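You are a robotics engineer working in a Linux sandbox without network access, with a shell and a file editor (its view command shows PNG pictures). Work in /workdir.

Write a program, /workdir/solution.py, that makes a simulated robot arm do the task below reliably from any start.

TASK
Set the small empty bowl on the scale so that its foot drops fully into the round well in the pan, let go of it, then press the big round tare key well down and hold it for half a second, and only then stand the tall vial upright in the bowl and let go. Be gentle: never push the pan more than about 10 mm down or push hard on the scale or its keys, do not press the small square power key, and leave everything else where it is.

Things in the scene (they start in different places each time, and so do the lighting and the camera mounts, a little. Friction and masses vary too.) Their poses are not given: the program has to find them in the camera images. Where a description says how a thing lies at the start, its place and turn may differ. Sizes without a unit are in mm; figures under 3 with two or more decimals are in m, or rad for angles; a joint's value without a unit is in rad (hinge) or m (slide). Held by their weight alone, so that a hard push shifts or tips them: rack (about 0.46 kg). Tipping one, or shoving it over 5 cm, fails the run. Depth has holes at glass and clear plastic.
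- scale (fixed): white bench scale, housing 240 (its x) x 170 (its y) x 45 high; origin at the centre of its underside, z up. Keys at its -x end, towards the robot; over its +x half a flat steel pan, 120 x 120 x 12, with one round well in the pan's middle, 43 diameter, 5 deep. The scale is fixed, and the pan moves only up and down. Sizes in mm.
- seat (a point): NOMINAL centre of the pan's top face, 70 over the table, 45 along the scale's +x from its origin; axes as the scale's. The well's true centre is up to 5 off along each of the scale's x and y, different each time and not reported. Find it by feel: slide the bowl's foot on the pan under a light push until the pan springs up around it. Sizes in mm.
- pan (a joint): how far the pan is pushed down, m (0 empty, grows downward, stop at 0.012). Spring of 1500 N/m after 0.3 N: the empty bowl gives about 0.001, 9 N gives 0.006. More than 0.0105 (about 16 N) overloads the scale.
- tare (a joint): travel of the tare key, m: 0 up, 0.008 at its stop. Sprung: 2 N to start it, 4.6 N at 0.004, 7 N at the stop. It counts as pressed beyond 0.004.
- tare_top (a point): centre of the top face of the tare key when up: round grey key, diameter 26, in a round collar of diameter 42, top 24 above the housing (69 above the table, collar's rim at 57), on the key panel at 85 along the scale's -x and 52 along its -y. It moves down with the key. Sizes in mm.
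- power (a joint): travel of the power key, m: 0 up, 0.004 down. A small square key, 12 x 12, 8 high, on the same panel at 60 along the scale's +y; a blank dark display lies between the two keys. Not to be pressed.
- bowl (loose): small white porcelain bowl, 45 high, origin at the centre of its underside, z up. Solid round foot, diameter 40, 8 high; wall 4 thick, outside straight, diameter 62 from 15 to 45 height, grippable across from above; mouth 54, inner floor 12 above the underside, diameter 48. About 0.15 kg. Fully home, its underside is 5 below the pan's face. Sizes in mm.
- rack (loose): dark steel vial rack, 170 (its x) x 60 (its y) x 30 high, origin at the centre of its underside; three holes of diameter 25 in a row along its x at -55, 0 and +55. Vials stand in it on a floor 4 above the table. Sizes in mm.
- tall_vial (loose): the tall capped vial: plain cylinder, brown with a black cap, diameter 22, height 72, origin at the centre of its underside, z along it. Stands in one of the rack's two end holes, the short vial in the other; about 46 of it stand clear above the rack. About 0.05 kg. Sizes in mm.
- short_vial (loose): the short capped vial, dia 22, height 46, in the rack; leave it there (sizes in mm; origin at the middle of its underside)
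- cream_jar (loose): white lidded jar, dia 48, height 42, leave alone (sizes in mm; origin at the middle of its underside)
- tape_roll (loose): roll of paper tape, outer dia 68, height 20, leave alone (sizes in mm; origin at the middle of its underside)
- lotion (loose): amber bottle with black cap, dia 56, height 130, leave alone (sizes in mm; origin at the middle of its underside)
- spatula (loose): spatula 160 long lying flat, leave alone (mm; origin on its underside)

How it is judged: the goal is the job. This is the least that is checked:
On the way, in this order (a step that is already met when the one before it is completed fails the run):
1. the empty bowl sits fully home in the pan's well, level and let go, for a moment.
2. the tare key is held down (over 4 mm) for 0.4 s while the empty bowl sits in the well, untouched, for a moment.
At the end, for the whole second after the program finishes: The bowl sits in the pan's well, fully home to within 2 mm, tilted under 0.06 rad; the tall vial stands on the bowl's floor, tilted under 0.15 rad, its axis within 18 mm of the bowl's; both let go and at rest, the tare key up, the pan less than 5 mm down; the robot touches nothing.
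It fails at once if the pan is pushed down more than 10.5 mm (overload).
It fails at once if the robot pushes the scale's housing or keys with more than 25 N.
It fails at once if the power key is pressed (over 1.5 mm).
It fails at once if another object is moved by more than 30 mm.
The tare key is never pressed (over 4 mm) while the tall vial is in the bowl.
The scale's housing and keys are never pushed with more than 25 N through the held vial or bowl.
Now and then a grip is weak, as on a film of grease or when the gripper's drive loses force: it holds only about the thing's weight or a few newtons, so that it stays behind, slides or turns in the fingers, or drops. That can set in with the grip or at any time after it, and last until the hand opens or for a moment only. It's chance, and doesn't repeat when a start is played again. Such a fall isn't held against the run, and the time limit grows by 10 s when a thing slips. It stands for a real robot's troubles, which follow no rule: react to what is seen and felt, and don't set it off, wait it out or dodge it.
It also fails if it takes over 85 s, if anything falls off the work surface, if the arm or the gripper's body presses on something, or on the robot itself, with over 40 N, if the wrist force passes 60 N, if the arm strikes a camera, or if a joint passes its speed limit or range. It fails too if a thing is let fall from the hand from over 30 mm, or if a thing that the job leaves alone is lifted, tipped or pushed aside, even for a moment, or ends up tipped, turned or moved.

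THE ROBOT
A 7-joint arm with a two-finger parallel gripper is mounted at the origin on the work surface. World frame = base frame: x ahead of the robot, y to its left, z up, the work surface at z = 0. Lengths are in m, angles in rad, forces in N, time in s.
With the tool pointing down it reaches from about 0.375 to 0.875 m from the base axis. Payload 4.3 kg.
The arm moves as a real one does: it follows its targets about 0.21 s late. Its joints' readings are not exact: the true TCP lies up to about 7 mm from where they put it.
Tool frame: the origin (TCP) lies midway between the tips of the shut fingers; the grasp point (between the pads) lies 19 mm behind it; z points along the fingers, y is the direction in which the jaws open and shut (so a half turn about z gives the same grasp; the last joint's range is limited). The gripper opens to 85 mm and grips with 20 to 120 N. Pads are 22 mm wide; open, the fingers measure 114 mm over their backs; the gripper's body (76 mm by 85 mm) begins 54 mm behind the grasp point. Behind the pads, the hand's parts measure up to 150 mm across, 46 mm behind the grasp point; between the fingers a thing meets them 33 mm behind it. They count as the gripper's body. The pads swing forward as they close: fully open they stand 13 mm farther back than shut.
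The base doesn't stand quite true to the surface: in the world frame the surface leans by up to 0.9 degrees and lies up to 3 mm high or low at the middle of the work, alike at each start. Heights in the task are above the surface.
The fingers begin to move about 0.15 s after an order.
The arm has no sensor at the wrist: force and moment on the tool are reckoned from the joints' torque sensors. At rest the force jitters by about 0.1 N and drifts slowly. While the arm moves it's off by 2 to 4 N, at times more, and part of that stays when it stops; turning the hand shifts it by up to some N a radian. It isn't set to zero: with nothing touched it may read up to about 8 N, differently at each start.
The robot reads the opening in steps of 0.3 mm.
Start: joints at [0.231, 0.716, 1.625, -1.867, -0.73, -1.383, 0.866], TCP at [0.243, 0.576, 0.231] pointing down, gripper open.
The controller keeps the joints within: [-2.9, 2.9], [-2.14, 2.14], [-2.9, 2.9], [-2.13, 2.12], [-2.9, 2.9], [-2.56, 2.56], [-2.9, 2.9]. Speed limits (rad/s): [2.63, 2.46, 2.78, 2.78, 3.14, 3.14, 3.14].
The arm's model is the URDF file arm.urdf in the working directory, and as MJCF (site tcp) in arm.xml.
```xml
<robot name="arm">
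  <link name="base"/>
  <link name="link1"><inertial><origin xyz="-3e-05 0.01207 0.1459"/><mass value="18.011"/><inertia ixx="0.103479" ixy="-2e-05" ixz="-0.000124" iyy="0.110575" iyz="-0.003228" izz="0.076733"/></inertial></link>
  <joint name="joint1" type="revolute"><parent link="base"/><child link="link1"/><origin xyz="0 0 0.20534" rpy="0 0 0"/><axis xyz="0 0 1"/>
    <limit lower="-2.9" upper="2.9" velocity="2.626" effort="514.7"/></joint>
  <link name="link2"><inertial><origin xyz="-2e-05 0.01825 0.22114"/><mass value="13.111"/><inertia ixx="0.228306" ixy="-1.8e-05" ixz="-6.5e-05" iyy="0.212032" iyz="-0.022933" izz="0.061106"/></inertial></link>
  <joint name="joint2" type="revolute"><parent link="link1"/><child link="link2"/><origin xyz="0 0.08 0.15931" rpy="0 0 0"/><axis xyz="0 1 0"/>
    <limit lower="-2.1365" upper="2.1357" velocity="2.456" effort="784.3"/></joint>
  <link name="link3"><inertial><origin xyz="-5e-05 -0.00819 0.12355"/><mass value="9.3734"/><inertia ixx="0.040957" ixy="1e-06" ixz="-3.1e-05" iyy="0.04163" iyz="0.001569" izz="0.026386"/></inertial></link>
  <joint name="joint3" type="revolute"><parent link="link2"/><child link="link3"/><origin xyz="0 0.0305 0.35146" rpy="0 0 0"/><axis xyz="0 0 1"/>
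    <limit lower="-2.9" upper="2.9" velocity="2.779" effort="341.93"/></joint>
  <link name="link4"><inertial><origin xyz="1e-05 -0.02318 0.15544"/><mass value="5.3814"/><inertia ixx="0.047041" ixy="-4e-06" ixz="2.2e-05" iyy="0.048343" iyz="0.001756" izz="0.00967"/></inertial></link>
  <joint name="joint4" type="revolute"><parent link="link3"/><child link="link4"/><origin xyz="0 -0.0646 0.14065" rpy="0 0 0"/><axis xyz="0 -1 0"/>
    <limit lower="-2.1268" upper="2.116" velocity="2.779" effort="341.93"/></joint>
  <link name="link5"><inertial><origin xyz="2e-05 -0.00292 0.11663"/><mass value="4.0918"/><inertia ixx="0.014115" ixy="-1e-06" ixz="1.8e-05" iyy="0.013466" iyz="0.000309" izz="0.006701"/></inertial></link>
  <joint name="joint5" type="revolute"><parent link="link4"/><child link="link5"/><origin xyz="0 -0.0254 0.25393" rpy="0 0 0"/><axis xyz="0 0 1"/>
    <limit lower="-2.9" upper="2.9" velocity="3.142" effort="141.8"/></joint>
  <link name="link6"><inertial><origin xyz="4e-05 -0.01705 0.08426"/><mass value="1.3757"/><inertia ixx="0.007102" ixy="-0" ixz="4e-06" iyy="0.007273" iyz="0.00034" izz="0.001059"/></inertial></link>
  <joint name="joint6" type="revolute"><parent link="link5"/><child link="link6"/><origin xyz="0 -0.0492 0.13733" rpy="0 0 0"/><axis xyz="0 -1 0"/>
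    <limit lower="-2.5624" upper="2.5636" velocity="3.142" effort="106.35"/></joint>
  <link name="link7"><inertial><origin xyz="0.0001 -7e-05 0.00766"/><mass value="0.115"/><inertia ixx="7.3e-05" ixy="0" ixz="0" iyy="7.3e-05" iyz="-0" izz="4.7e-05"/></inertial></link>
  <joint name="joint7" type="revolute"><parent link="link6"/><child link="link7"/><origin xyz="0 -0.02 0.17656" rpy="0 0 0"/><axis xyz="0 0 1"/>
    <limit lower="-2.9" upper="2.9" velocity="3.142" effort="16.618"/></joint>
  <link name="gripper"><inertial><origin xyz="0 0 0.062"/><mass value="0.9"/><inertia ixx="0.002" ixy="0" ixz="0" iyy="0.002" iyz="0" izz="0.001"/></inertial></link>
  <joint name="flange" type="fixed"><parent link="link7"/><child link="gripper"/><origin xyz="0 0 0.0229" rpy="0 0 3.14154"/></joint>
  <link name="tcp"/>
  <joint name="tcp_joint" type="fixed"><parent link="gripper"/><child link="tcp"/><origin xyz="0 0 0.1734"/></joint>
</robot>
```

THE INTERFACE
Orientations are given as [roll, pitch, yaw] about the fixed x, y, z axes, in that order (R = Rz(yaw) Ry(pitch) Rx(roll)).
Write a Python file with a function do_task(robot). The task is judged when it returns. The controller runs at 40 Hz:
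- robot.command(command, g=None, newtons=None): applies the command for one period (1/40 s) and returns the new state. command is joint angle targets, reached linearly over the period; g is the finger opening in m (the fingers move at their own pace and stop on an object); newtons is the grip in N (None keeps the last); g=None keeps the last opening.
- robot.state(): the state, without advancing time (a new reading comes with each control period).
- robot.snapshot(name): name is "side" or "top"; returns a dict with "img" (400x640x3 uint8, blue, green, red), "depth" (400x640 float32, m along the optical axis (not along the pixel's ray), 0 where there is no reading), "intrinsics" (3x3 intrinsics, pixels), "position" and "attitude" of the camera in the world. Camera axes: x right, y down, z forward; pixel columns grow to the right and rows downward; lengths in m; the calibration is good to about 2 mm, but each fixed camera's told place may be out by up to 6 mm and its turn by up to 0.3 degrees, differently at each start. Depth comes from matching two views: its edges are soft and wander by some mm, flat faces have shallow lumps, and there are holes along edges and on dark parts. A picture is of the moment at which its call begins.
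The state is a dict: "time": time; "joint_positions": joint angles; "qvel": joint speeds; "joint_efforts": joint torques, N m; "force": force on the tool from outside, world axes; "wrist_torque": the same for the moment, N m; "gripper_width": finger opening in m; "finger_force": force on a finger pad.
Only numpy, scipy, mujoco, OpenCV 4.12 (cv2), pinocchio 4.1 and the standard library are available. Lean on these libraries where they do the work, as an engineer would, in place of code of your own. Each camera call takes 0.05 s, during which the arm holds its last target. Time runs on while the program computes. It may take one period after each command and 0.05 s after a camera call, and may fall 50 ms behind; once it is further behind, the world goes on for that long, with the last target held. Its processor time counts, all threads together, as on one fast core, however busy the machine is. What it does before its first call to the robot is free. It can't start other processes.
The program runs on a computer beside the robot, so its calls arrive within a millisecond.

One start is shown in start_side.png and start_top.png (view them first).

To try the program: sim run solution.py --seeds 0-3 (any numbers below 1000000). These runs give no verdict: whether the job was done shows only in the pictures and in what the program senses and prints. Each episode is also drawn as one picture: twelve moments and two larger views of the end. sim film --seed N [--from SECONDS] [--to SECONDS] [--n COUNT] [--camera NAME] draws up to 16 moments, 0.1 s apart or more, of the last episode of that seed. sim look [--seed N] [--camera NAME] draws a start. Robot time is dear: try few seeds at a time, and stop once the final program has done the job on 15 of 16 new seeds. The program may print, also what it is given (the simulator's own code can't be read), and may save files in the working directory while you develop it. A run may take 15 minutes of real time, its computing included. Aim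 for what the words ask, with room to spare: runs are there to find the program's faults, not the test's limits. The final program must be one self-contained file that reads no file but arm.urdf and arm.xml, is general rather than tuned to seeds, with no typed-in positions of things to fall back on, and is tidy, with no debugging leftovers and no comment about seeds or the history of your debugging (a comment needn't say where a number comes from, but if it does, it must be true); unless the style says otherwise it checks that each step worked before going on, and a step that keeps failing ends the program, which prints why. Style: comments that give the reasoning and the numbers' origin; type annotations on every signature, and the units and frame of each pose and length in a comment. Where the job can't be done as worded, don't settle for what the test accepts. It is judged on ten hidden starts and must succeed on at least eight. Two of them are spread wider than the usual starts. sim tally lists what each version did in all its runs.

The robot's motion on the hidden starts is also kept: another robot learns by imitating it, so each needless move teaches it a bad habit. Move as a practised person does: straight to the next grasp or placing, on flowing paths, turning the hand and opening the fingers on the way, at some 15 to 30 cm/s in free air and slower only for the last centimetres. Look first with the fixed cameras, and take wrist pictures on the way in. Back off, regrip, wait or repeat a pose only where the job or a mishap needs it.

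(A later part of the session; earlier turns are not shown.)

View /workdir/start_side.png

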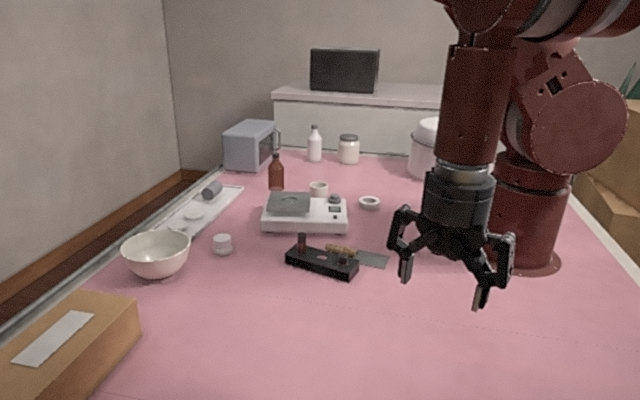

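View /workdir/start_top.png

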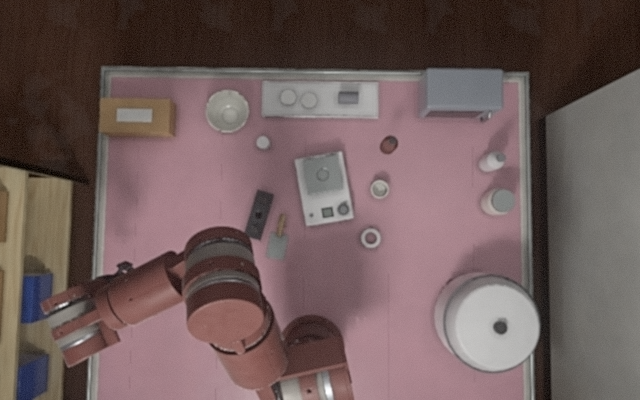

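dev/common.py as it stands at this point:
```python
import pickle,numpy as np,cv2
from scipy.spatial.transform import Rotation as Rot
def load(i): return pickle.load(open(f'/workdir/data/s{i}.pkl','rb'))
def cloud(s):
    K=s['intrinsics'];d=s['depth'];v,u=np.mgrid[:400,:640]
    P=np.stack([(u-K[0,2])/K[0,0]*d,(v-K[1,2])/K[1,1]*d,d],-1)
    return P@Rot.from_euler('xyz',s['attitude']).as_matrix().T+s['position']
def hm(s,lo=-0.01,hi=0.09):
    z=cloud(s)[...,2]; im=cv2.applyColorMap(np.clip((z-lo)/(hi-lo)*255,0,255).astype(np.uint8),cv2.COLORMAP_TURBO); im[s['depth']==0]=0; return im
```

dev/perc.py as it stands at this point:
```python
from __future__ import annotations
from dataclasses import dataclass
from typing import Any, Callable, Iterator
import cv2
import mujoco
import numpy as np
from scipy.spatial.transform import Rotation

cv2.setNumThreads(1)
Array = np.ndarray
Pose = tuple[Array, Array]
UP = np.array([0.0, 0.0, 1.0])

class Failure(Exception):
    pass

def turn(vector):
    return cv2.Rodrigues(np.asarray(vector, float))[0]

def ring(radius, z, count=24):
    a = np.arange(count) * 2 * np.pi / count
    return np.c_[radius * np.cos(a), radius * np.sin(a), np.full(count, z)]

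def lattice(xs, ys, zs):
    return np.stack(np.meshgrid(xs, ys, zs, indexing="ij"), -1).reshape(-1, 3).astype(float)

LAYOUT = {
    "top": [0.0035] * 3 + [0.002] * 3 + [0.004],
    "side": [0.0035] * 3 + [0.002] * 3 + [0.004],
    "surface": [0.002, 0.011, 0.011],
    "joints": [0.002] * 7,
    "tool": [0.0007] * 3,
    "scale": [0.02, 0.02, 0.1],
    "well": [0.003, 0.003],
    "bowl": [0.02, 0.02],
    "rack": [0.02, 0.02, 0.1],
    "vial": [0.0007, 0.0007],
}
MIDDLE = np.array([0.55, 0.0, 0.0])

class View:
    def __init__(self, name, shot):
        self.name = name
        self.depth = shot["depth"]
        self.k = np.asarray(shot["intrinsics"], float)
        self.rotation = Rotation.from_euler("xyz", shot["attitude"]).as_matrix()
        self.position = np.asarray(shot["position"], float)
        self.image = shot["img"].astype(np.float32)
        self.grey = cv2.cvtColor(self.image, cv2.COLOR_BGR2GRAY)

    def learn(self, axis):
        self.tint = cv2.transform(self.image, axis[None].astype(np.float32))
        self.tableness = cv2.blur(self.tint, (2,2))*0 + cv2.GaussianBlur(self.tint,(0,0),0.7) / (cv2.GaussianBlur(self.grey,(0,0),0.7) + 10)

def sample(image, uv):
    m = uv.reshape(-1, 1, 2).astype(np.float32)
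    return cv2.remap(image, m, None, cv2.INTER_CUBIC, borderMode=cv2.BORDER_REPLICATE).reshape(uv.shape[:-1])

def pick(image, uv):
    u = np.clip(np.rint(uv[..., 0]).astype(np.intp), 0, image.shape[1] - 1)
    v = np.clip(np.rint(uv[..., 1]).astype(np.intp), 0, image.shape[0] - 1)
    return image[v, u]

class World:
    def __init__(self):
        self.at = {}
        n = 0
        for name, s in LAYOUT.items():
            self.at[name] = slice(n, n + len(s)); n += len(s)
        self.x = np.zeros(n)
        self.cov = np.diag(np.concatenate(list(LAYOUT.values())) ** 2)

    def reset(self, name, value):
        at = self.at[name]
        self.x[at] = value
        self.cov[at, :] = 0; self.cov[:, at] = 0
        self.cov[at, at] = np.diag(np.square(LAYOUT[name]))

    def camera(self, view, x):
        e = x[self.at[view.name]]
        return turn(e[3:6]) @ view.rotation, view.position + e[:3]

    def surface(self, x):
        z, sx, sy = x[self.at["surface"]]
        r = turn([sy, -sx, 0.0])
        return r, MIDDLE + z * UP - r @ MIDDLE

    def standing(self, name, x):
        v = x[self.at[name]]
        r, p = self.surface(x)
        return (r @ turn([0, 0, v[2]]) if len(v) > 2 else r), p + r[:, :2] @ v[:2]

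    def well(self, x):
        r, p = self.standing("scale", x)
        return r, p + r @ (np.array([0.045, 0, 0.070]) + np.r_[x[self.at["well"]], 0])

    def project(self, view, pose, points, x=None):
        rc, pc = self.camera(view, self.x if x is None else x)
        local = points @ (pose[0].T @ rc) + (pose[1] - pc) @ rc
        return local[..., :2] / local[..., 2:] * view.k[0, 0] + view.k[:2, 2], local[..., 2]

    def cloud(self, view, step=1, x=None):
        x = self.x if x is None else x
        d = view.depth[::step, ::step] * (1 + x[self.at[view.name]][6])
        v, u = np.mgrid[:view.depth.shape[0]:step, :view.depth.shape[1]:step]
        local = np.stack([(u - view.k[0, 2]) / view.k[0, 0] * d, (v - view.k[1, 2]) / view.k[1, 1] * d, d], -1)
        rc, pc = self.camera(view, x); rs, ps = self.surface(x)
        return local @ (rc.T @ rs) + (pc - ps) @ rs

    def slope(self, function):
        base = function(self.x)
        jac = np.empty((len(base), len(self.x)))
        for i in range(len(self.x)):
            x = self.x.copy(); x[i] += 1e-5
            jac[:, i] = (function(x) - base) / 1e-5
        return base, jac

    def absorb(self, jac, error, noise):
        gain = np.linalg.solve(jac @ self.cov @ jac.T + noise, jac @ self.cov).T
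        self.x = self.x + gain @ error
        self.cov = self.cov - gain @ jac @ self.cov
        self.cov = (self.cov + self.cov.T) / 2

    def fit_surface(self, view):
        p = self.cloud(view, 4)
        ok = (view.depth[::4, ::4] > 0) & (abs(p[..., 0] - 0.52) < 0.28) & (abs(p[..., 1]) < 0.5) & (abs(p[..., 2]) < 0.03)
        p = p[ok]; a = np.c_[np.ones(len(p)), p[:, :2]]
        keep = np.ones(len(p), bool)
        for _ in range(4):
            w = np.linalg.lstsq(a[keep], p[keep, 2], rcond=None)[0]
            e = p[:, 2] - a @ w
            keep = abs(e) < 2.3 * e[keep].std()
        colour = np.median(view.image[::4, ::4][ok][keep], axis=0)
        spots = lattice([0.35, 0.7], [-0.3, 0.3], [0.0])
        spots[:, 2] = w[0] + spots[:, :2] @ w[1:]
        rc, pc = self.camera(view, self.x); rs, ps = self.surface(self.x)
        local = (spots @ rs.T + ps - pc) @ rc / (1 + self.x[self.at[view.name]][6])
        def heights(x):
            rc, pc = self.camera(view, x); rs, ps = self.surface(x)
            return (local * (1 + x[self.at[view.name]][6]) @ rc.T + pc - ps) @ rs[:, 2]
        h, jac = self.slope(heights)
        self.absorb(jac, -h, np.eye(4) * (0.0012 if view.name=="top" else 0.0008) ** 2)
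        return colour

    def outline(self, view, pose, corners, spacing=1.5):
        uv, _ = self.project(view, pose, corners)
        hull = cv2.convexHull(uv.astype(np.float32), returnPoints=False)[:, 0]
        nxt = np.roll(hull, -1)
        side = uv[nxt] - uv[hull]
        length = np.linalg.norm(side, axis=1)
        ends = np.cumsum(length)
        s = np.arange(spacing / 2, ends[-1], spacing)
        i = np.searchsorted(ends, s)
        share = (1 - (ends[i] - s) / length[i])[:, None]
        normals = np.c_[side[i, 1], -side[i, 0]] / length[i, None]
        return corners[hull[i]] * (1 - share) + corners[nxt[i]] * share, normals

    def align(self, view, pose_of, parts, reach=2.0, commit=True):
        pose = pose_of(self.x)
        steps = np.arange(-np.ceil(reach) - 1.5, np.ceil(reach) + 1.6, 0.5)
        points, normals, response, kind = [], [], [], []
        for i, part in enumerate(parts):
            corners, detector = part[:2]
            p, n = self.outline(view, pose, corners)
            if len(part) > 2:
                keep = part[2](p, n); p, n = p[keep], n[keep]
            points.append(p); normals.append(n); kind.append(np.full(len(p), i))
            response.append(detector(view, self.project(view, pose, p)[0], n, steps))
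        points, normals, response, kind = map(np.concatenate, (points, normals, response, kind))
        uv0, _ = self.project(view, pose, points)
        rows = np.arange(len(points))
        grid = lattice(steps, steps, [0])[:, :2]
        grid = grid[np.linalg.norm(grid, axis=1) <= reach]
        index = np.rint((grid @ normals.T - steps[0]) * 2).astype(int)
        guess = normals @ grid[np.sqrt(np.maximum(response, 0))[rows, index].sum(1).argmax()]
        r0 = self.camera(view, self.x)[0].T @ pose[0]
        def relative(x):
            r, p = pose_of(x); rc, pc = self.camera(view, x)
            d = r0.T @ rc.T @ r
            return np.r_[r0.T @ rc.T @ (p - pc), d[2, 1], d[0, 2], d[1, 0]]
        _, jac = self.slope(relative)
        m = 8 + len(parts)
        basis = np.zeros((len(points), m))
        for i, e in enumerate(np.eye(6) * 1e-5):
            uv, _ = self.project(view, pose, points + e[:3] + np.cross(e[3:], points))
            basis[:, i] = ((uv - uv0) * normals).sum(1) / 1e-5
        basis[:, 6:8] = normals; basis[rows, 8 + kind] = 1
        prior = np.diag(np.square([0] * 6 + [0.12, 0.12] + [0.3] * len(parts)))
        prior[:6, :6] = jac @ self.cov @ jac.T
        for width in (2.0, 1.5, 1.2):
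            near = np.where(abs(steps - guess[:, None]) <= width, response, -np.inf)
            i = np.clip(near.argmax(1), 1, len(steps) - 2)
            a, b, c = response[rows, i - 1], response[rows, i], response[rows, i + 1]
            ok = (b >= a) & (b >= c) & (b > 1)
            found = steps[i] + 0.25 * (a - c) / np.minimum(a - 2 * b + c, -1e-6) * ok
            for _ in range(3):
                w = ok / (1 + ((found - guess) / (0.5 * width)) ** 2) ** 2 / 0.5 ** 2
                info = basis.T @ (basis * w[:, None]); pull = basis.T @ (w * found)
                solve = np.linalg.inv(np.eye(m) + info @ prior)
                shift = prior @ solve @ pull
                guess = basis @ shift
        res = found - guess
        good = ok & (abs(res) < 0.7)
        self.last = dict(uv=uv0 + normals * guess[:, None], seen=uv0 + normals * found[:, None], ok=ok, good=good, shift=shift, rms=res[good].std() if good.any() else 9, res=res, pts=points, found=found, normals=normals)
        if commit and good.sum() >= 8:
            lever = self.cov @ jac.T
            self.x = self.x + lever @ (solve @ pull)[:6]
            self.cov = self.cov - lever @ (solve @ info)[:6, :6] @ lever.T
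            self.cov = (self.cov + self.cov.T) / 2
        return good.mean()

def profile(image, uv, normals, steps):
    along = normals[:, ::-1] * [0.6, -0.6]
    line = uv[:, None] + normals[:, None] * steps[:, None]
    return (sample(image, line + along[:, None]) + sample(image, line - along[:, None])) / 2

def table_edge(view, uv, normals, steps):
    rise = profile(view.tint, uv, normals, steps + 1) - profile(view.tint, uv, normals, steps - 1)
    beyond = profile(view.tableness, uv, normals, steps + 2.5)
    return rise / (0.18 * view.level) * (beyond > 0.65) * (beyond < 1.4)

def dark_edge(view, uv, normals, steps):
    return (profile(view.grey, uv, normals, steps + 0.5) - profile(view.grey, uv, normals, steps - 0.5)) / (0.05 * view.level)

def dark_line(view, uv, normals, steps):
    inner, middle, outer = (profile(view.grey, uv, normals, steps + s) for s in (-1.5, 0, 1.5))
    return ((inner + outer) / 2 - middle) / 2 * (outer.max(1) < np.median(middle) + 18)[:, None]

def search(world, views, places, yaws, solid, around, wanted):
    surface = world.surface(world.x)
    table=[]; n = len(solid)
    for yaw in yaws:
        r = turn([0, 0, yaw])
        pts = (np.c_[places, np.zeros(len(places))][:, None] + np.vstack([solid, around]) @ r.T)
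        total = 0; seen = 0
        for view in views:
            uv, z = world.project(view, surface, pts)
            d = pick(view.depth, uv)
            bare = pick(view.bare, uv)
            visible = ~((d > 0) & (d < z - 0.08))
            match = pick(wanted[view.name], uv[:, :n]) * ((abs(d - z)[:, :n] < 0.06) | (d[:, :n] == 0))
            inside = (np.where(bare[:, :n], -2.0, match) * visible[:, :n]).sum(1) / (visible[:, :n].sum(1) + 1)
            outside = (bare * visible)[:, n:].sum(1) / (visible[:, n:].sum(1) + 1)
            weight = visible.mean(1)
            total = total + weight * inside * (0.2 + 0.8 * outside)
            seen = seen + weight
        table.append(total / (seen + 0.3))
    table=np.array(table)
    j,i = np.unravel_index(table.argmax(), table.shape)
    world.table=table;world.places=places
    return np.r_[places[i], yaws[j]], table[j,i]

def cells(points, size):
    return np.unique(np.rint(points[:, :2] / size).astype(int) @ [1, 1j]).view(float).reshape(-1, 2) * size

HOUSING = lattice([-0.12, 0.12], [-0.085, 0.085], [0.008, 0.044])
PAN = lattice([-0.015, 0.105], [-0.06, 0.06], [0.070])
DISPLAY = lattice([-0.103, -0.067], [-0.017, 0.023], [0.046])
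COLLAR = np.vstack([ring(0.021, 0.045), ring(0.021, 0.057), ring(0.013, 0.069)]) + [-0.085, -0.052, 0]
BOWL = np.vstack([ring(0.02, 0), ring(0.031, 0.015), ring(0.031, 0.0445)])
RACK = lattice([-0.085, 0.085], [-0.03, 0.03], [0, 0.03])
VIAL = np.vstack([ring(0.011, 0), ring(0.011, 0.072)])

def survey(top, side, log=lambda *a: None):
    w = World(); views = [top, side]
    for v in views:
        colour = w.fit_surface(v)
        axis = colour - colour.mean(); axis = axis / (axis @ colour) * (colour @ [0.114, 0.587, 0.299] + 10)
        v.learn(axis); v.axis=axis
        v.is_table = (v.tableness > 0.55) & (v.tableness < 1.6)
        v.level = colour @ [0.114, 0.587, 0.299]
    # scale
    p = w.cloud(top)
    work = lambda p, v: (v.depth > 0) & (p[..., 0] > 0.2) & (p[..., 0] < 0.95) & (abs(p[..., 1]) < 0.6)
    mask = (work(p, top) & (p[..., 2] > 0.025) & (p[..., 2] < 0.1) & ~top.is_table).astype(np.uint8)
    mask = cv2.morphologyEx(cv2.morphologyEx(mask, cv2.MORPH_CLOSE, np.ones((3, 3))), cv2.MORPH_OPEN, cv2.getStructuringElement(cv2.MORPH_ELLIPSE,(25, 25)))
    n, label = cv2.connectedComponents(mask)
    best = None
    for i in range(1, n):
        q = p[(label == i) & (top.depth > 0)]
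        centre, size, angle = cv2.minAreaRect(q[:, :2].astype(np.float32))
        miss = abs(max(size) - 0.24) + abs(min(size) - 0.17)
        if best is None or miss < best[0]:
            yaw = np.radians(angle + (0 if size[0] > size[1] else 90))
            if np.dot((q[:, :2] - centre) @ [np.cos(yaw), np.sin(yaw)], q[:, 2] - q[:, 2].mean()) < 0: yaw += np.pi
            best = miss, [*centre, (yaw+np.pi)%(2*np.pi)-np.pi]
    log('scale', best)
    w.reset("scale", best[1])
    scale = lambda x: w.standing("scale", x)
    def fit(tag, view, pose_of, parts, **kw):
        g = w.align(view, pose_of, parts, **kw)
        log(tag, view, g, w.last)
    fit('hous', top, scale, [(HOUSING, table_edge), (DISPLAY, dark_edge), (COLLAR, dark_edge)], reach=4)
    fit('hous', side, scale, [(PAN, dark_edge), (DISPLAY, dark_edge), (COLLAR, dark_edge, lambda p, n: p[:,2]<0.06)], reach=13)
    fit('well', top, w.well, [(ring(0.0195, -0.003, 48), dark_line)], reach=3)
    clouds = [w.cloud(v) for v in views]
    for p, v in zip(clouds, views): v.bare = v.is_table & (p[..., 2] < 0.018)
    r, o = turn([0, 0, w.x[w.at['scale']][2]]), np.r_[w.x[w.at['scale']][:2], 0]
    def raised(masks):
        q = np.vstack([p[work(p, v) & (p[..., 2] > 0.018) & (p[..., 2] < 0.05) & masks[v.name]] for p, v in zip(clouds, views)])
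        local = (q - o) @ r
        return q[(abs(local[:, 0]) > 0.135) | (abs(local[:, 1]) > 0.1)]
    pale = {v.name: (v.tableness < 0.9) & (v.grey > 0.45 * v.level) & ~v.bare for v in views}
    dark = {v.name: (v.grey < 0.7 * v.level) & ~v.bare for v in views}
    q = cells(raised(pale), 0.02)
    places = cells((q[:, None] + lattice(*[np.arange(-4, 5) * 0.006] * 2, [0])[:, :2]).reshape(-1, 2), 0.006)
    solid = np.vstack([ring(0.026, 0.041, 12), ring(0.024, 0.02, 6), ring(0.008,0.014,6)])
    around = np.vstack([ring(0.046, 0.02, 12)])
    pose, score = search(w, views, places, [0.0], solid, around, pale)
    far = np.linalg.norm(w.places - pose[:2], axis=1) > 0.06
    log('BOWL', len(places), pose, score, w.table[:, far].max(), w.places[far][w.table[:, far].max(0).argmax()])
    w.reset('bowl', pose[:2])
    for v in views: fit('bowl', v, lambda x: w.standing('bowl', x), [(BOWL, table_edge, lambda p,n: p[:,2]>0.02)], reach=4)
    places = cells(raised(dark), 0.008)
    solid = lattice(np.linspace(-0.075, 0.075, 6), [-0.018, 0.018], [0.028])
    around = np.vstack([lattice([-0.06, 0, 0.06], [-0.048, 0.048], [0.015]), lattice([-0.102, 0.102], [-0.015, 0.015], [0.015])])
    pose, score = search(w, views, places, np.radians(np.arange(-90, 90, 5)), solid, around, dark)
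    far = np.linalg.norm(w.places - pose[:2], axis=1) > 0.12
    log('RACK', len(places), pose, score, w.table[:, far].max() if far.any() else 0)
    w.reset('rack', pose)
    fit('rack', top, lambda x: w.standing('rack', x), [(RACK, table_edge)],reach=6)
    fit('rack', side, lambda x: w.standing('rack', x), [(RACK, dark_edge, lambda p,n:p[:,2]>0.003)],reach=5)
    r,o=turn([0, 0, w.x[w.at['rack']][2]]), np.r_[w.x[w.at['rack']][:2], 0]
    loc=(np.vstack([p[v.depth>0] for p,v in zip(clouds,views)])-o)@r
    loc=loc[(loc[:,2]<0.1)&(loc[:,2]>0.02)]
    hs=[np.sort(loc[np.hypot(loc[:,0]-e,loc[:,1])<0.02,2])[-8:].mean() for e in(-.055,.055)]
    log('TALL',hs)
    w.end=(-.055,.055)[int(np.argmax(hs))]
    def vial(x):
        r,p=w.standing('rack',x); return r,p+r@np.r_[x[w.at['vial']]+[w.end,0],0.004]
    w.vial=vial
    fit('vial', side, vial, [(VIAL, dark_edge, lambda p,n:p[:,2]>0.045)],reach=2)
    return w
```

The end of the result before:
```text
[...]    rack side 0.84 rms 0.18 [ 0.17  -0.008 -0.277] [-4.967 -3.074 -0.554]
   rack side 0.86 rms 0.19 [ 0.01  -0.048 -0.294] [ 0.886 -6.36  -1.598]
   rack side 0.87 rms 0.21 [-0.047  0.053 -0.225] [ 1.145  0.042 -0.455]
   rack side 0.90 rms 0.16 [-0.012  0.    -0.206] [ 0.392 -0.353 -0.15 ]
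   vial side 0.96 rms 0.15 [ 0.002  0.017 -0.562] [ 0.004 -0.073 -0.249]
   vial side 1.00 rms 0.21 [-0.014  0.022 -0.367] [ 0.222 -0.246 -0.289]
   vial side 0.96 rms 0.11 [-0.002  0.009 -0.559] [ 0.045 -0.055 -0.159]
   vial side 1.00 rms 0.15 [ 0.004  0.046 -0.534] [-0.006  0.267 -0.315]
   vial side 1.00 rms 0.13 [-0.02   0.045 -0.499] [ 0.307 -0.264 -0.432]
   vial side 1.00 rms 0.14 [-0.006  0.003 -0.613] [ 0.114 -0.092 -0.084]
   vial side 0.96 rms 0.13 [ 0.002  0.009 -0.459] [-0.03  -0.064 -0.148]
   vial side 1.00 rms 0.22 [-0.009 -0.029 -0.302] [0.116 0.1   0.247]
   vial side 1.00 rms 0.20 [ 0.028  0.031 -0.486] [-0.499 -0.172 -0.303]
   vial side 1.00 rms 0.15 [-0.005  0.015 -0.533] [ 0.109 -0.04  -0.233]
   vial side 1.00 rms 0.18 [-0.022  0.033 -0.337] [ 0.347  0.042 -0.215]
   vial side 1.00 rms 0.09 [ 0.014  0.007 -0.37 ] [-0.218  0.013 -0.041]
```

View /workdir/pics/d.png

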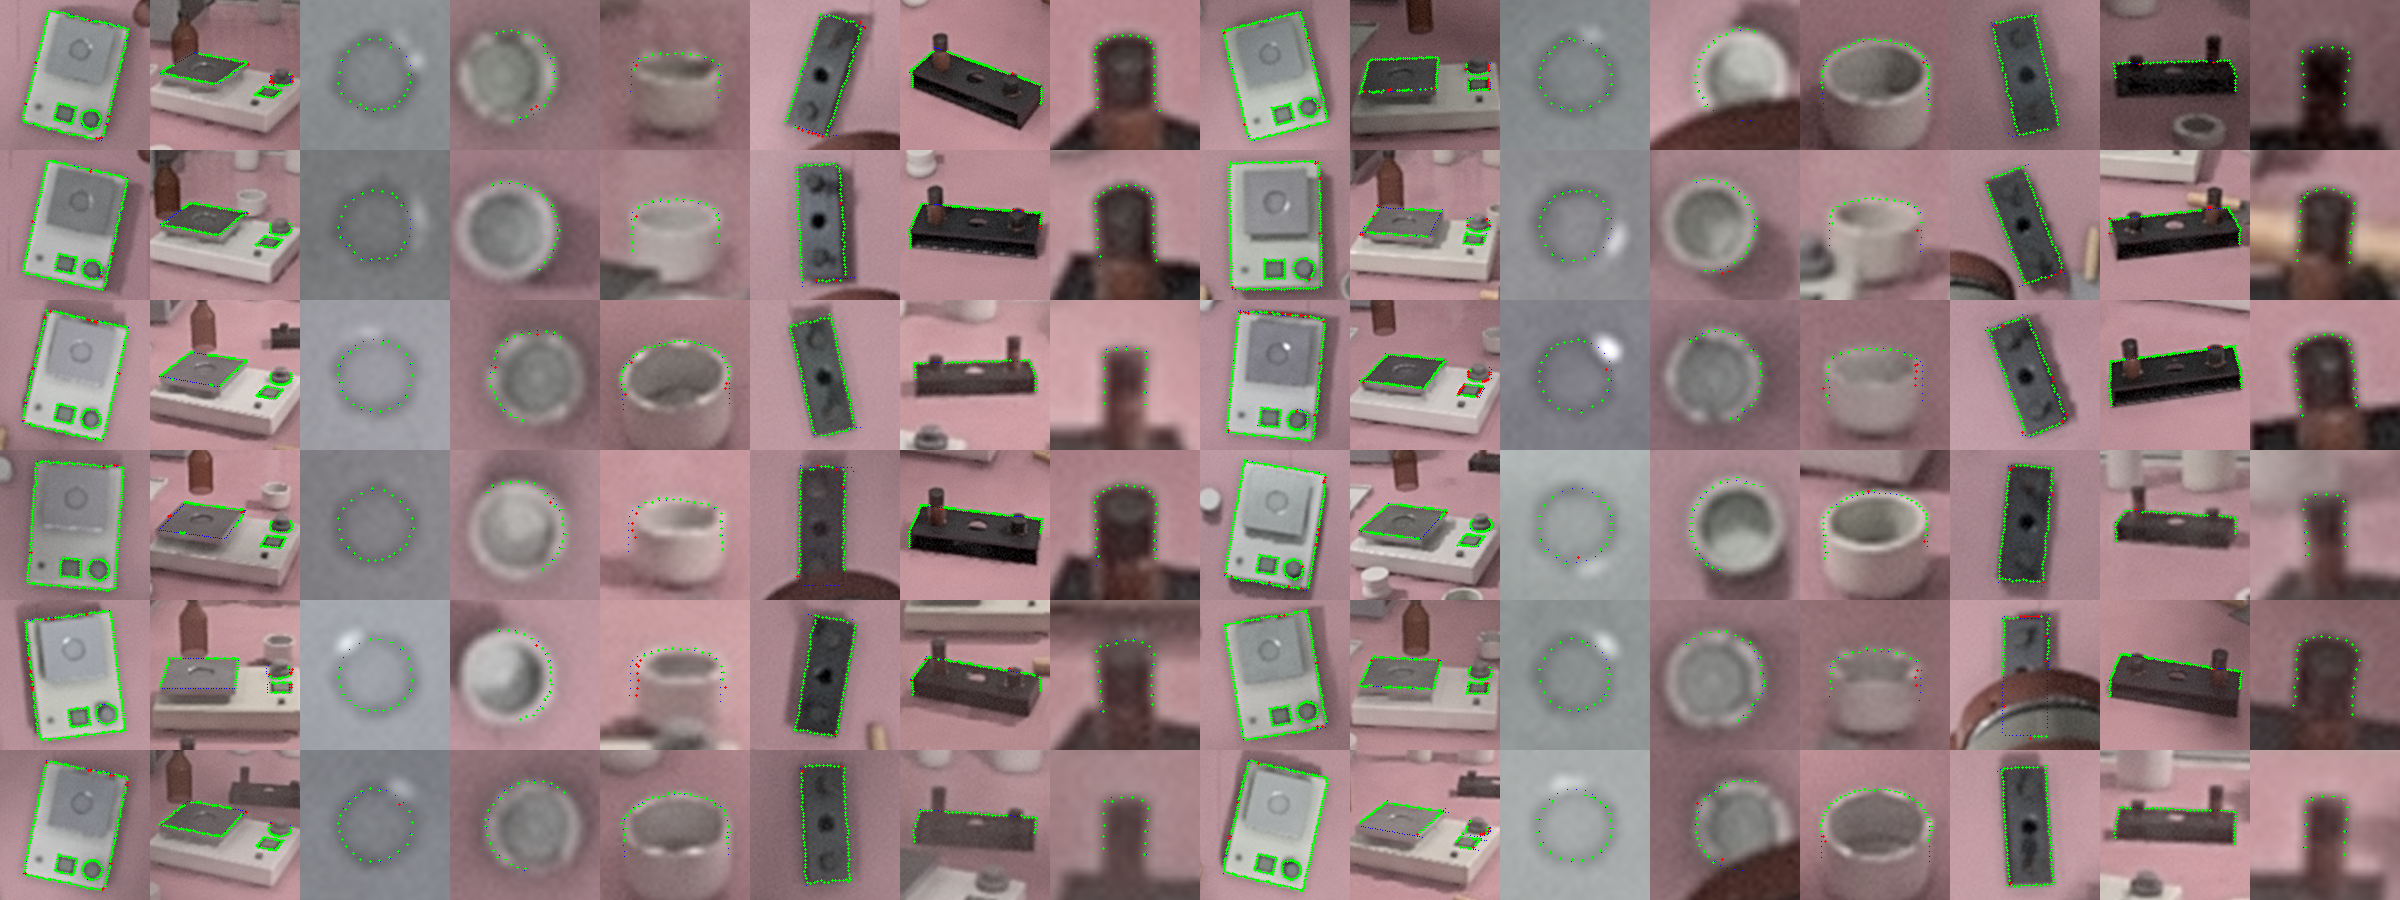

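```bash
cd /workdir; python - <<'E'
s=open('dev/perc.py').read()
s=s.replace("[(BOWL, table_edge, lambda p,n: p[:,2]>0.02)]","[(BOWL, table_edge, lambda p,n: p[:,2]>(0.02 if v is side else 0))]")
s=s.replace("self.grey = cv2.cvtColor(self.image, cv2.COLOR_BGR2GRAY)","self.grey = cv2.cvtColor(self.image, cv2.COLOR_BGR2GRAY)\n        self.light = cv2.pow(self.grey/128, GAMMA)")
s=s.replace("class View:","import os\nGAMMA=float(os.environ.get('G',2.2))\nclass View:")
s=s.replace("return (profile(view.grey, uv, normals, steps + 0.5) - profile(view.grey, uv, normals, steps - 0.5)) / (0.05 * view.level)","return (profile(view.light, uv, normals, steps + 0.5) - profile(view.light, uv, normals, steps - 0.5)) / (0.05 * (view.level/128)**GAMMA)")
s=s.replace("[0.12, 0.12] + [0.3]","[NUIS, NUIS] + [0.3]").replace("class View:","NUIS=0.12\nclass View:")
open('dev/perc.py','w').write(s)
E
cat > dev/t3.py <<'E'
from common import *
from perc import *
import perc
np.set_printoptions(precision=2,suppress=True,linewidth=200)
R={}
for i in range(12):
    d=load(i); T,S=View('top',d['top0']),View('side',d['side0']); perc.NUIS=.12; w=survey(T,S)
    w.cov*=1e-6; perc.NUIS=2
    sc=lambda x:w.standing('scale',x); bo=lambda x:w.standing('bowl',x); ra=lambda x:w.standing('rack',x)
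    L=lambda n:'L' if w.x[w.at[n]][1]>0 else 'R'
    for tag,v,po,part in [('hous',T,sc,(HOUSING,table_edge)),('disp',T,sc,(DISPLAY,dark_edge)),('col',T,sc,(COLLAR,dark_edge)),('disp',S,sc,(DISPLAY,dark_edge)),('col',S,sc,(COLLAR,dark_edge,lambda p,n:p[:,2]<.06)),('pan',S,sc,(PAN,dark_edge)),
      ('bowl'+L('bowl'),T,bo,(BOWL,table_edge)),('bowl'+L('bowl'),S,bo,(BOWL,table_edge,lambda p,n:p[:,2]>.02)),('rack'+L('rack'),T,ra,(RACK,table_edge)),('rack'+L('rack'),S,ra,(RACK,dark_edge)),('vial'+L('rack'),S,w.vial,(VIAL,dark_edge,lambda p,n:p[:,2]>.045))]:
        g=w.align(v,po,[part],2,False); R.setdefault((v.name,tag),[]).append([*w.last['shift'][6:],g,w.last['rms']])
for k in sorted(R): print(k,np.mean(R[k],0),np.std(R[k],0)[:3])
E
G=1 python dev/t3.py; echo; G=2.2 python dev/t3.py
cat > dev/t4.py <<'E'
from common import *
# straightness of long edges in the top image
for i in (0,3,5):
    g=cv2.cvtColor(load(i)['top0']['img'],cv2.COLOR_BGR2GRAY).astype(float); g=cv2.GaussianBlur(g,(0,0),1)
    ys=np.arange(130,395); xs=[]
    for y in ys:
        p=-np.gradient(g[y,515:545]); k=np.clip(p.argmax(),1,28); xs.append(515+k+.5*(p[k-1]-p[k+1])/(p[k-1]-2*p[k]+p[k+1]))
    xs=np.array(xs); k=np.ones(len(ys),bool)
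    for _ in range(6):
        c=np.polyfit((ys[k]-200)/100,xs[k],2); r=xs-np.polyval(c,(ys-200)/100); k=abs(r)<2*r[k].std()
    print(c,r[k].std(),k.sum())
E
python dev/t4.py
```

```text
('side', 'bowlL') [ 0.11 -0.22 -0.28  0.82  0.29] [0.18 0.19 0.06]
('side', 'bowlR') [ 0.22 -0.15 -0.28  0.88  0.25] [0.64 0.13 0.06]
('side', 'col') [ 0.06 -0.28 -0.37  0.96  0.21] [0.54 0.15 0.09]
('side', 'disp') [-0.07  0.02 -0.02  0.99  0.15] [0.49 0.15 0.04]
('side', 'pan') [-0.27 -0.05 -0.16  0.77  0.17] [0.82 0.21 0.13]
('side', 'rackL') [ 0.09  0.03 -0.29  0.9   0.19] [0.13 0.12 0.1 ]
('side', 'rackR') [-0.03 -0.03 -0.29  0.92  0.18] [0.05 0.14 0.11]
('side', 'vialL') [ 0.02  0.13 -0.5   0.98  0.15] [0.04 0.1  0.06]
('side', 'vialR') [-0.03  0.12 -0.35  1.    0.14] [0.03 0.25 0.05]
('top', 'bowlL') [-0.08 -0.08 -0.35  0.83  0.31] [0.07 0.12 0.22]
('top', 'bowlR') [-0.08 -0.02 -0.16  0.9   0.29] [0.16 0.1  0.14]
('top', 'col') [ 0.06 -0.05 -0.31  0.98  0.18] [0.13 0.18 0.06]
('top', 'disp') [ 0.    0.03 -0.19  1.    0.08] [0.12 0.13 0.03]
('top', 'hous') [0.02 0.08 0.23 0.95 0.28] [0.08 0.2  0.11]
('top', 'rackL') [-0.03  0.01 -0.23  0.83  0.26] [0.13 0.27 0.14]
('top', 'rackR') [ 0.06  0.01 -0.38  0.97  0.23] [0.07 0.07 0.12]

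('side', 'bowlL') [ 0.1  -0.23 -0.28  0.83  0.29] [0.16 0.26 0.07]
('side', 'bowlR') [ 0.21 -0.16 -0.28  0.89  0.25] [0.59 0.12 0.06]
('side', 'col') [-0.01 -0.16 -0.26  0.97  0.18] [0.52 0.15 0.08]
('side', 'disp') [-0.09  0.04  0.12  1.    0.13] [0.49 0.14 0.05]
('side', 'pan') [-0.27 -0.04 -0.06  0.8   0.19] [0.84 0.2  0.13]
('side', 'rackL') [ 0.04  0.   -0.04  0.9   0.16] [0.11 0.1  0.06]
('side', 'rackR') [-0.02  0.01 -0.06  0.93  0.17] [0.05 0.12 0.08]
('side', 'vialL') [ 0.02  0.13 -0.26  0.97  0.13] [0.04 0.13 0.06]
('side', 'vialR') [-0.05  0.1  -0.15  1.    0.11] [0.04 0.2  0.07]
('top', 'bowlL') [-0.07 -0.04 -0.34  0.83  0.32] [0.07 0.13 0.21]
('top', 'bowlR') [-0.07  0.   -0.18  0.89  0.29] [0.1  0.12 0.12]
('top', 'col') [ 0.07 -0.05 -0.07  0.95  0.2 ] [0.12 0.18 0.05]
('top', 'disp') [ 0.    0.   -0.    1.    0.09] [0.11 0.12 0.03]
('top', 'hous') [0.02 0.07 0.23 0.95 0.27] [0.07 0.21 0.11]
('top', 'rackL') [-0.05 -0.02 -0.23  0.83  0.27] [0.14 0.31 0.14]
('top', 'rackR') [ 0.05  0.01 -0.38  0.97  0.23] [0.07 0.08 0.12]
[7.93243847e-02 2.68675214e+00 5.32665721e+02] 0.20896571549925944 195
[-4.52354129e-02  1.74198027e-03  5.39406145e+02] 0.11100869649632746 181
[3.81634758e-02 3.59812588e+00 5.30914952e+02] 0.2355190435474302 199
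```

```bash
cd /workdir; cat >> dev/t3.py <<'E'
for k in [('side','disp'),('side','pan'),('side','col'),('top','hous'),('top','disp')]: print(k,np.array(R[k])[:,0],np.array(R[k])[:,1],sep='\n   ')
E
python dev/t3.py | tail -15
```

```text
('side', 'disp')
   [ 0.42 -0.6   0.21 -0.26 -0.04 -1.08 -0.24 -0.    0.99  0.09 -0.24 -0.27]
   [-0.06  0.25  0.07  0.03  0.22 -0.09 -0.01 -0.17  0.11 -0.12  0.23  0.03]
('side', 'pan')
   [-1.04  0.23 -0.44  0.96 -0.07  0.44 -2.54 -0.01 -0.47 -0.41  0.05  0.01]
   [ 0.03 -0.05  0.09 -0.14 -0.22 -0.08 -0.4   0.3  -0.15  0.28 -0.22  0.11]
('side', 'col')
   [ 0.59 -0.69  0.37 -0.23  0.07 -1.14 -0.18  0.19  0.89  0.18 -0.02 -0.21]
   [-0.41  0.02 -0.18 -0.22  0.17 -0.1  -0.28 -0.3  -0.13 -0.23 -0.01 -0.18]
('top', 'hous')
   [ 0.05 -0.    0.07 -0.06 -0.05 -0.02  0.02  0.17 -0.02  0.12 -0.07  0.02]
   [ 0.24 -0.02 -0.11  0.05  0.23 -0.41  0.29 -0.01  0.46  0.06  0.15 -0.03]
('top', 'disp')
   [ 0.1  -0.09  0.03 -0.07  0.14 -0.16 -0.08 -0.12  0.19  0.09 -0.09  0.11]
   [ 0.23  0.    0.01 -0.15  0.06 -0.12 -0.01 -0.12  0.26 -0.02 -0.04 -0.06]
```

```bash
cd /workdir; python - <<'E'
s=open('dev/perc.py').read()
s=s.replace("PAN = lattice([-0.015, 0.105], [-0.06, 0.06], [0.070])","PAN = lattice([-0.06, 0.06], [-0.06, 0.06], [0.0])")
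a=s.index("    fit('hous', side"); b=s.index("    clouds = [")
s=s[:a]+'''    fit('well', top, w.well, [(ring(0.0195, -0.003, 48), dark_line)], reach=3)
    pan = PAN + [0.045,0,0.07] + np.r_[w.x[w.at['well']],0]
    fit('hous', side, scale, [(DISPLAY, dark_edge), (COLLAR, dark_edge, lambda p, n: p[:,2]<0.06)], reach=13)
    fit('pan', side, w.well, [(PAN, dark_edge)], reach=2)
'''+s[b:]
open('dev/perc.py','w').write(s)
E
sed -i "s/('pan',S,sc,/('pan',S,w.well,/" dev/t3.py; python dev/t3.py
cat > dev/explore.py <<'E'
import sys; sys.path.insert(0,'/workdir/dev')
from perc import *
import pickle
M=mujoco.MjModel.from_xml_path('/workdir/arm.xml'); D=mujoco.MjData(M)
def fk(q):
    D.qpos[:]=q; mujoco.mj_kinematics(M,D); mujoco.mj_comPos(M,D); J=np.zeros((6,7)); mujoco.mj_jacSite(M,D,J[:3],J[3:],0)
    return D.site_xmat[0].reshape(3,3).copy(),D.site_xpos[0].copy(),J
def ik(q,R,p):
    for _ in range(3):
        r,t,J=fk(q); q=q+J.T@np.linalg.solve(J@J.T+1e-6*np.eye(6),np.r_[p-t,Rotation.from_matrix(R@r.T).as_rotvec()])
    return q
def do_task(robot):
    log=[];shots=[]
    def snap(n,tag):
        s=robot.state(); shots.append((tag,n,s,robot.snapshot(n))); return shots[-1][3]
    w=survey(View('top',snap('top','start')),View('side',snap('side','start')))
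    S=dict(q=np.array(robot.state()['joint_positions'])); S['R'],S['p'],_=fk(S['q'])
    Rg=w.surface(w.x)[0]@np.array([[0,1,0],[1,0,0],[0,0,-1.]])
    def step(p,R,tag,g=None,n=None):
        S['q']=ik(S['q'],R,p); S['p']=p; S['R']=R
        s=robot.command(S['q'],g,n); log.append((tag,p,S['q'],s)); return s
    def go(p,T,tag,g=None,n=None,lin=False,look=()):
        p0,R0=S['p'],S['R']; rv=Rotation.from_matrix(Rg@R0.T).as_rotvec(); N=int(T*40)
        for k in range(1,N+1):
            u=k/N; u=u if lin else u**3*(10-15*u+6*u*u)
            step(p0+(p-p0)*u,turn(rv*u)@R0,tag,g,n)
            if k in look: snap('side',tag+'m')
    def wait(T,tag,g=None,n=None): go(S['p'],T,tag,g,n)
    b=w.standing('bowl',w.x)[1]; well=w.well(w.x)[1]; vial=w.vial(w.x)[1]
    r,p=w.standing('scale',w.x); key=p+r@[-.085,-.052,.069]
    go(b+.17*UP,2.5,'free',look=(30,50,70)); wait(.4,'w'); snap('side','a'); snap('top','a')
    go(b+.07*UP,.8,'free'); wait(.4,'w'); snap('side','b')
    go(b+.016*UP,.8,'down'); wait(.4,'w'); snap('side','c'); wait(1.,'close',0.04,40); snap('side','d')
    go(b+.13*UP,1.,'lift'); wait(.4,'w'); snap('side','e')
    go(well+.06*UP,1.5,'carry'); wait(.4,'w'); snap('side','f'); snap('top','f')
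    go(well+.03*UP,.6,'carry'); wait(.4,'w'); snap('side','g')
    f0=robot.state()['force'][2]
    for k in range(100):
        s=step(S['p']-UP*.01/40,Rg,'seat')
        if s['force'][2]-f0>7: break
    wait(.5,'w'); snap('side','h')
    c=S['p'].copy()
    for d in ([.002,0,0],[-.002,0,0],[0,0,0],[0,.002,0],[0,-.002,0],[0,0,0]):
        go(c+d,.6,'wiggle',lin=True); wait(.3,'w'); snap('side','wig')
    go(c+.003*UP,.3,'up'); wait(1.,'open',.085); snap('side','i')
    go(well+.1*UP,.8,'free'); go(key+.08*UP,1.,'free',0.0); wait(.4,'w'); snap('side','j'); snap('top','j')
    go(key+.012*UP,.8,'free'); wait(.4,'w'); snap('side','k')
    f0=robot.state()['force'][2]
    for k in range(100):
        s=step(S['p']-UP*.01/40,Rg,'key')
        if s['force'][2]-f0>9: break
    wait(.6,'w'); snap('side','l')
    go(key+.1*UP,.8,'free'); go(vial+.15*UP,1.8,'free',.05); wait(.4,'w'); snap('side','m')
    go(vial+.09*UP,.8,'free'); wait(.4,'w'); snap('side','n'); snap('top','n')
    go(vial+.045*UP,.8,'down'); wait(.4,'w'); wait(1.,'close',0.0,25); snap('side','o')
    go(vial+.19*UP,1.2,'lift'); wait(.4,'w'); snap('side','p')
    go(well+.12*UP,1.8,'carry'); wait(.4,'w'); snap('side','q'); go(well+.066*UP,.8,'carry'); wait(.3,'w')
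    f0=robot.state()['force'][2]
    for k in range(100):
        s=step(S['p']-UP*.01/40,Rg,'vial')
        if s['force'][2]-f0>5: break
    wait(.4,'w'); snap('side','r'); wait(.8,'open',.05); go(well+.17*UP,1,'free'); wait(.4,'w'); snap('side','s')
    pickle.dump((log,shots,dict(b=b,well=well,vial=vial,key=key)),open('/workdir/data/e_%.5f.pkl'%shots[0][3]['position'][0],'wb'))
E
sim run dev/explore.py --seeds 0-1 --film; ls pics data
```

```text
('side', 'bowlL') [ 0.11 -0.24 -0.27  0.82  0.29] [0.12 0.15 0.1 ]
('side', 'bowlR') [ 0.08 -0.09 -0.3   0.89  0.24] [0.22 0.08 0.06]
('side', 'col') [-0.03 -0.09 -0.27  0.98  0.17] [0.11 0.12 0.08]
('side', 'disp') [-0.09  0.11  0.12  1.    0.13] [0.05 0.06 0.04]
('side', 'pan') [-0.   -0.04 -0.07  0.8   0.18] [0.11 0.08 0.14]
('side', 'rackL') [ 0.04  0.03 -0.04  0.9   0.16] [0.06 0.1  0.05]
('side', 'rackR') [ 0.03  0.04 -0.06  0.93  0.17] [0.02 0.07 0.06]
('side', 'vialL') [ 0.01  0.16 -0.27  0.96  0.12] [0.02 0.11 0.06]
('side', 'vialR') [-0.03  0.15 -0.16  1.    0.11] [0.02 0.11 0.06]
('top', 'bowlL') [-0.05 -0.   -0.36  0.82  0.31] [0.1  0.15 0.21]
('top', 'bowlR') [-0.02  0.01 -0.17  0.89  0.29] [0.1  0.13 0.14]
('top', 'col') [ 0.09 -0.06 -0.07  0.96  0.19] [0.1  0.15 0.05]
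('top', 'disp') [ 0.02 -0.01  0.    1.    0.08] [0.08 0.07 0.03]
('top', 'hous') [0.03 0.07 0.23 0.95 0.27] [0.05 0.11 0.11]
('top', 'rackL') [-0.01 -0.1  -0.21  0.85  0.27] [0.05 0.15 0.15]
('top', 'rackR') [ 0.07 -0.01 -0.39  0.98  0.24] [0.04 0.04 0.11]
('side', 'disp')
   [-0.07 -0.08 -0.01 -0.08 -0.09  0.01 -0.05 -0.11 -0.12 -0.13 -0.13 -0.2 ]
   [0.06 0.15 0.13 0.03 0.13 0.05 0.13 0.1  0.05 0.08 0.12 0.26]
('side', 'pan')
   [-0.02  0.02 -0.01  0.1  -0.12 -0.01 -0.1   0.2  -0.13  0.18 -0.13 -0.01]
   [ 0.03 -0.04 -0.04 -0.11 -0.07 -0.06 -0.14  0.03  0.11  0.02 -0.05 -0.19]
('side', 'col')
   [ 0.02 -0.19  0.14 -0.03  0.06 -0.06 -0.03  0.   -0.23 -0.09  0.15 -0.11]
   [-0.29 -0.03 -0.12 -0.2   0.07  0.06 -0.16 -0.04 -0.26 -0.05 -0.11  0.07]
('top', 'hous')
   [-0.02  0.06  0.04  0.01 -0.01  0.07  0.07  0.14 -0.08  0.05 -0.01  0.06]
   [ 0.09  0.1  -0.12  0.11  0.11 -0.16  0.21  0.08  0.19  0.1   0.13  0.02]
('top', 'disp')
   [ 0.03 -0.03  0.01 -0.01  0.14 -0.05 -0.04 -0.11  0.13  0.05 -0.05  0.14]
   [ 0.08  0.13  0.01 -0.09 -0.01  0.09 -0.1  -0.09  0.01 -0.01 -0.07 -0.03]
seed 0: ran (44.64 s, 0.19 s of it while the program computed)
  peaks (forces smoothed over 0.04 s; joint_speed as a share of its limit): {'wrist_N': 35.68, 'joint_speed': 0.73}
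seed 1: ran (46.5 s, 0.3 s of it while the program computed)
  peaks (forces smoothed over 0.04 s; joint_speed as a share of its limit): {'wrist_N': 15.05, 'joint_speed': 0.5}
seed 0 drawn, picture: /workdir/pics/film_14_0.png
seed 1 drawn, picture: /workdir/pics/film_14_1.png
2 run
data:
e_0.40774.pkl
e_0.42594.pkl
s0.pkl
s1.pkl
s10.pkl
s11.pkl
s2.pkl
s3.pkl
s4.pkl
s5.pkl
s6.pkl
s7.pkl
s8.pkl
s9.pkl

pics:
d.png
film_14_0.png
film_14_1.png
sides.png
tops.png
```

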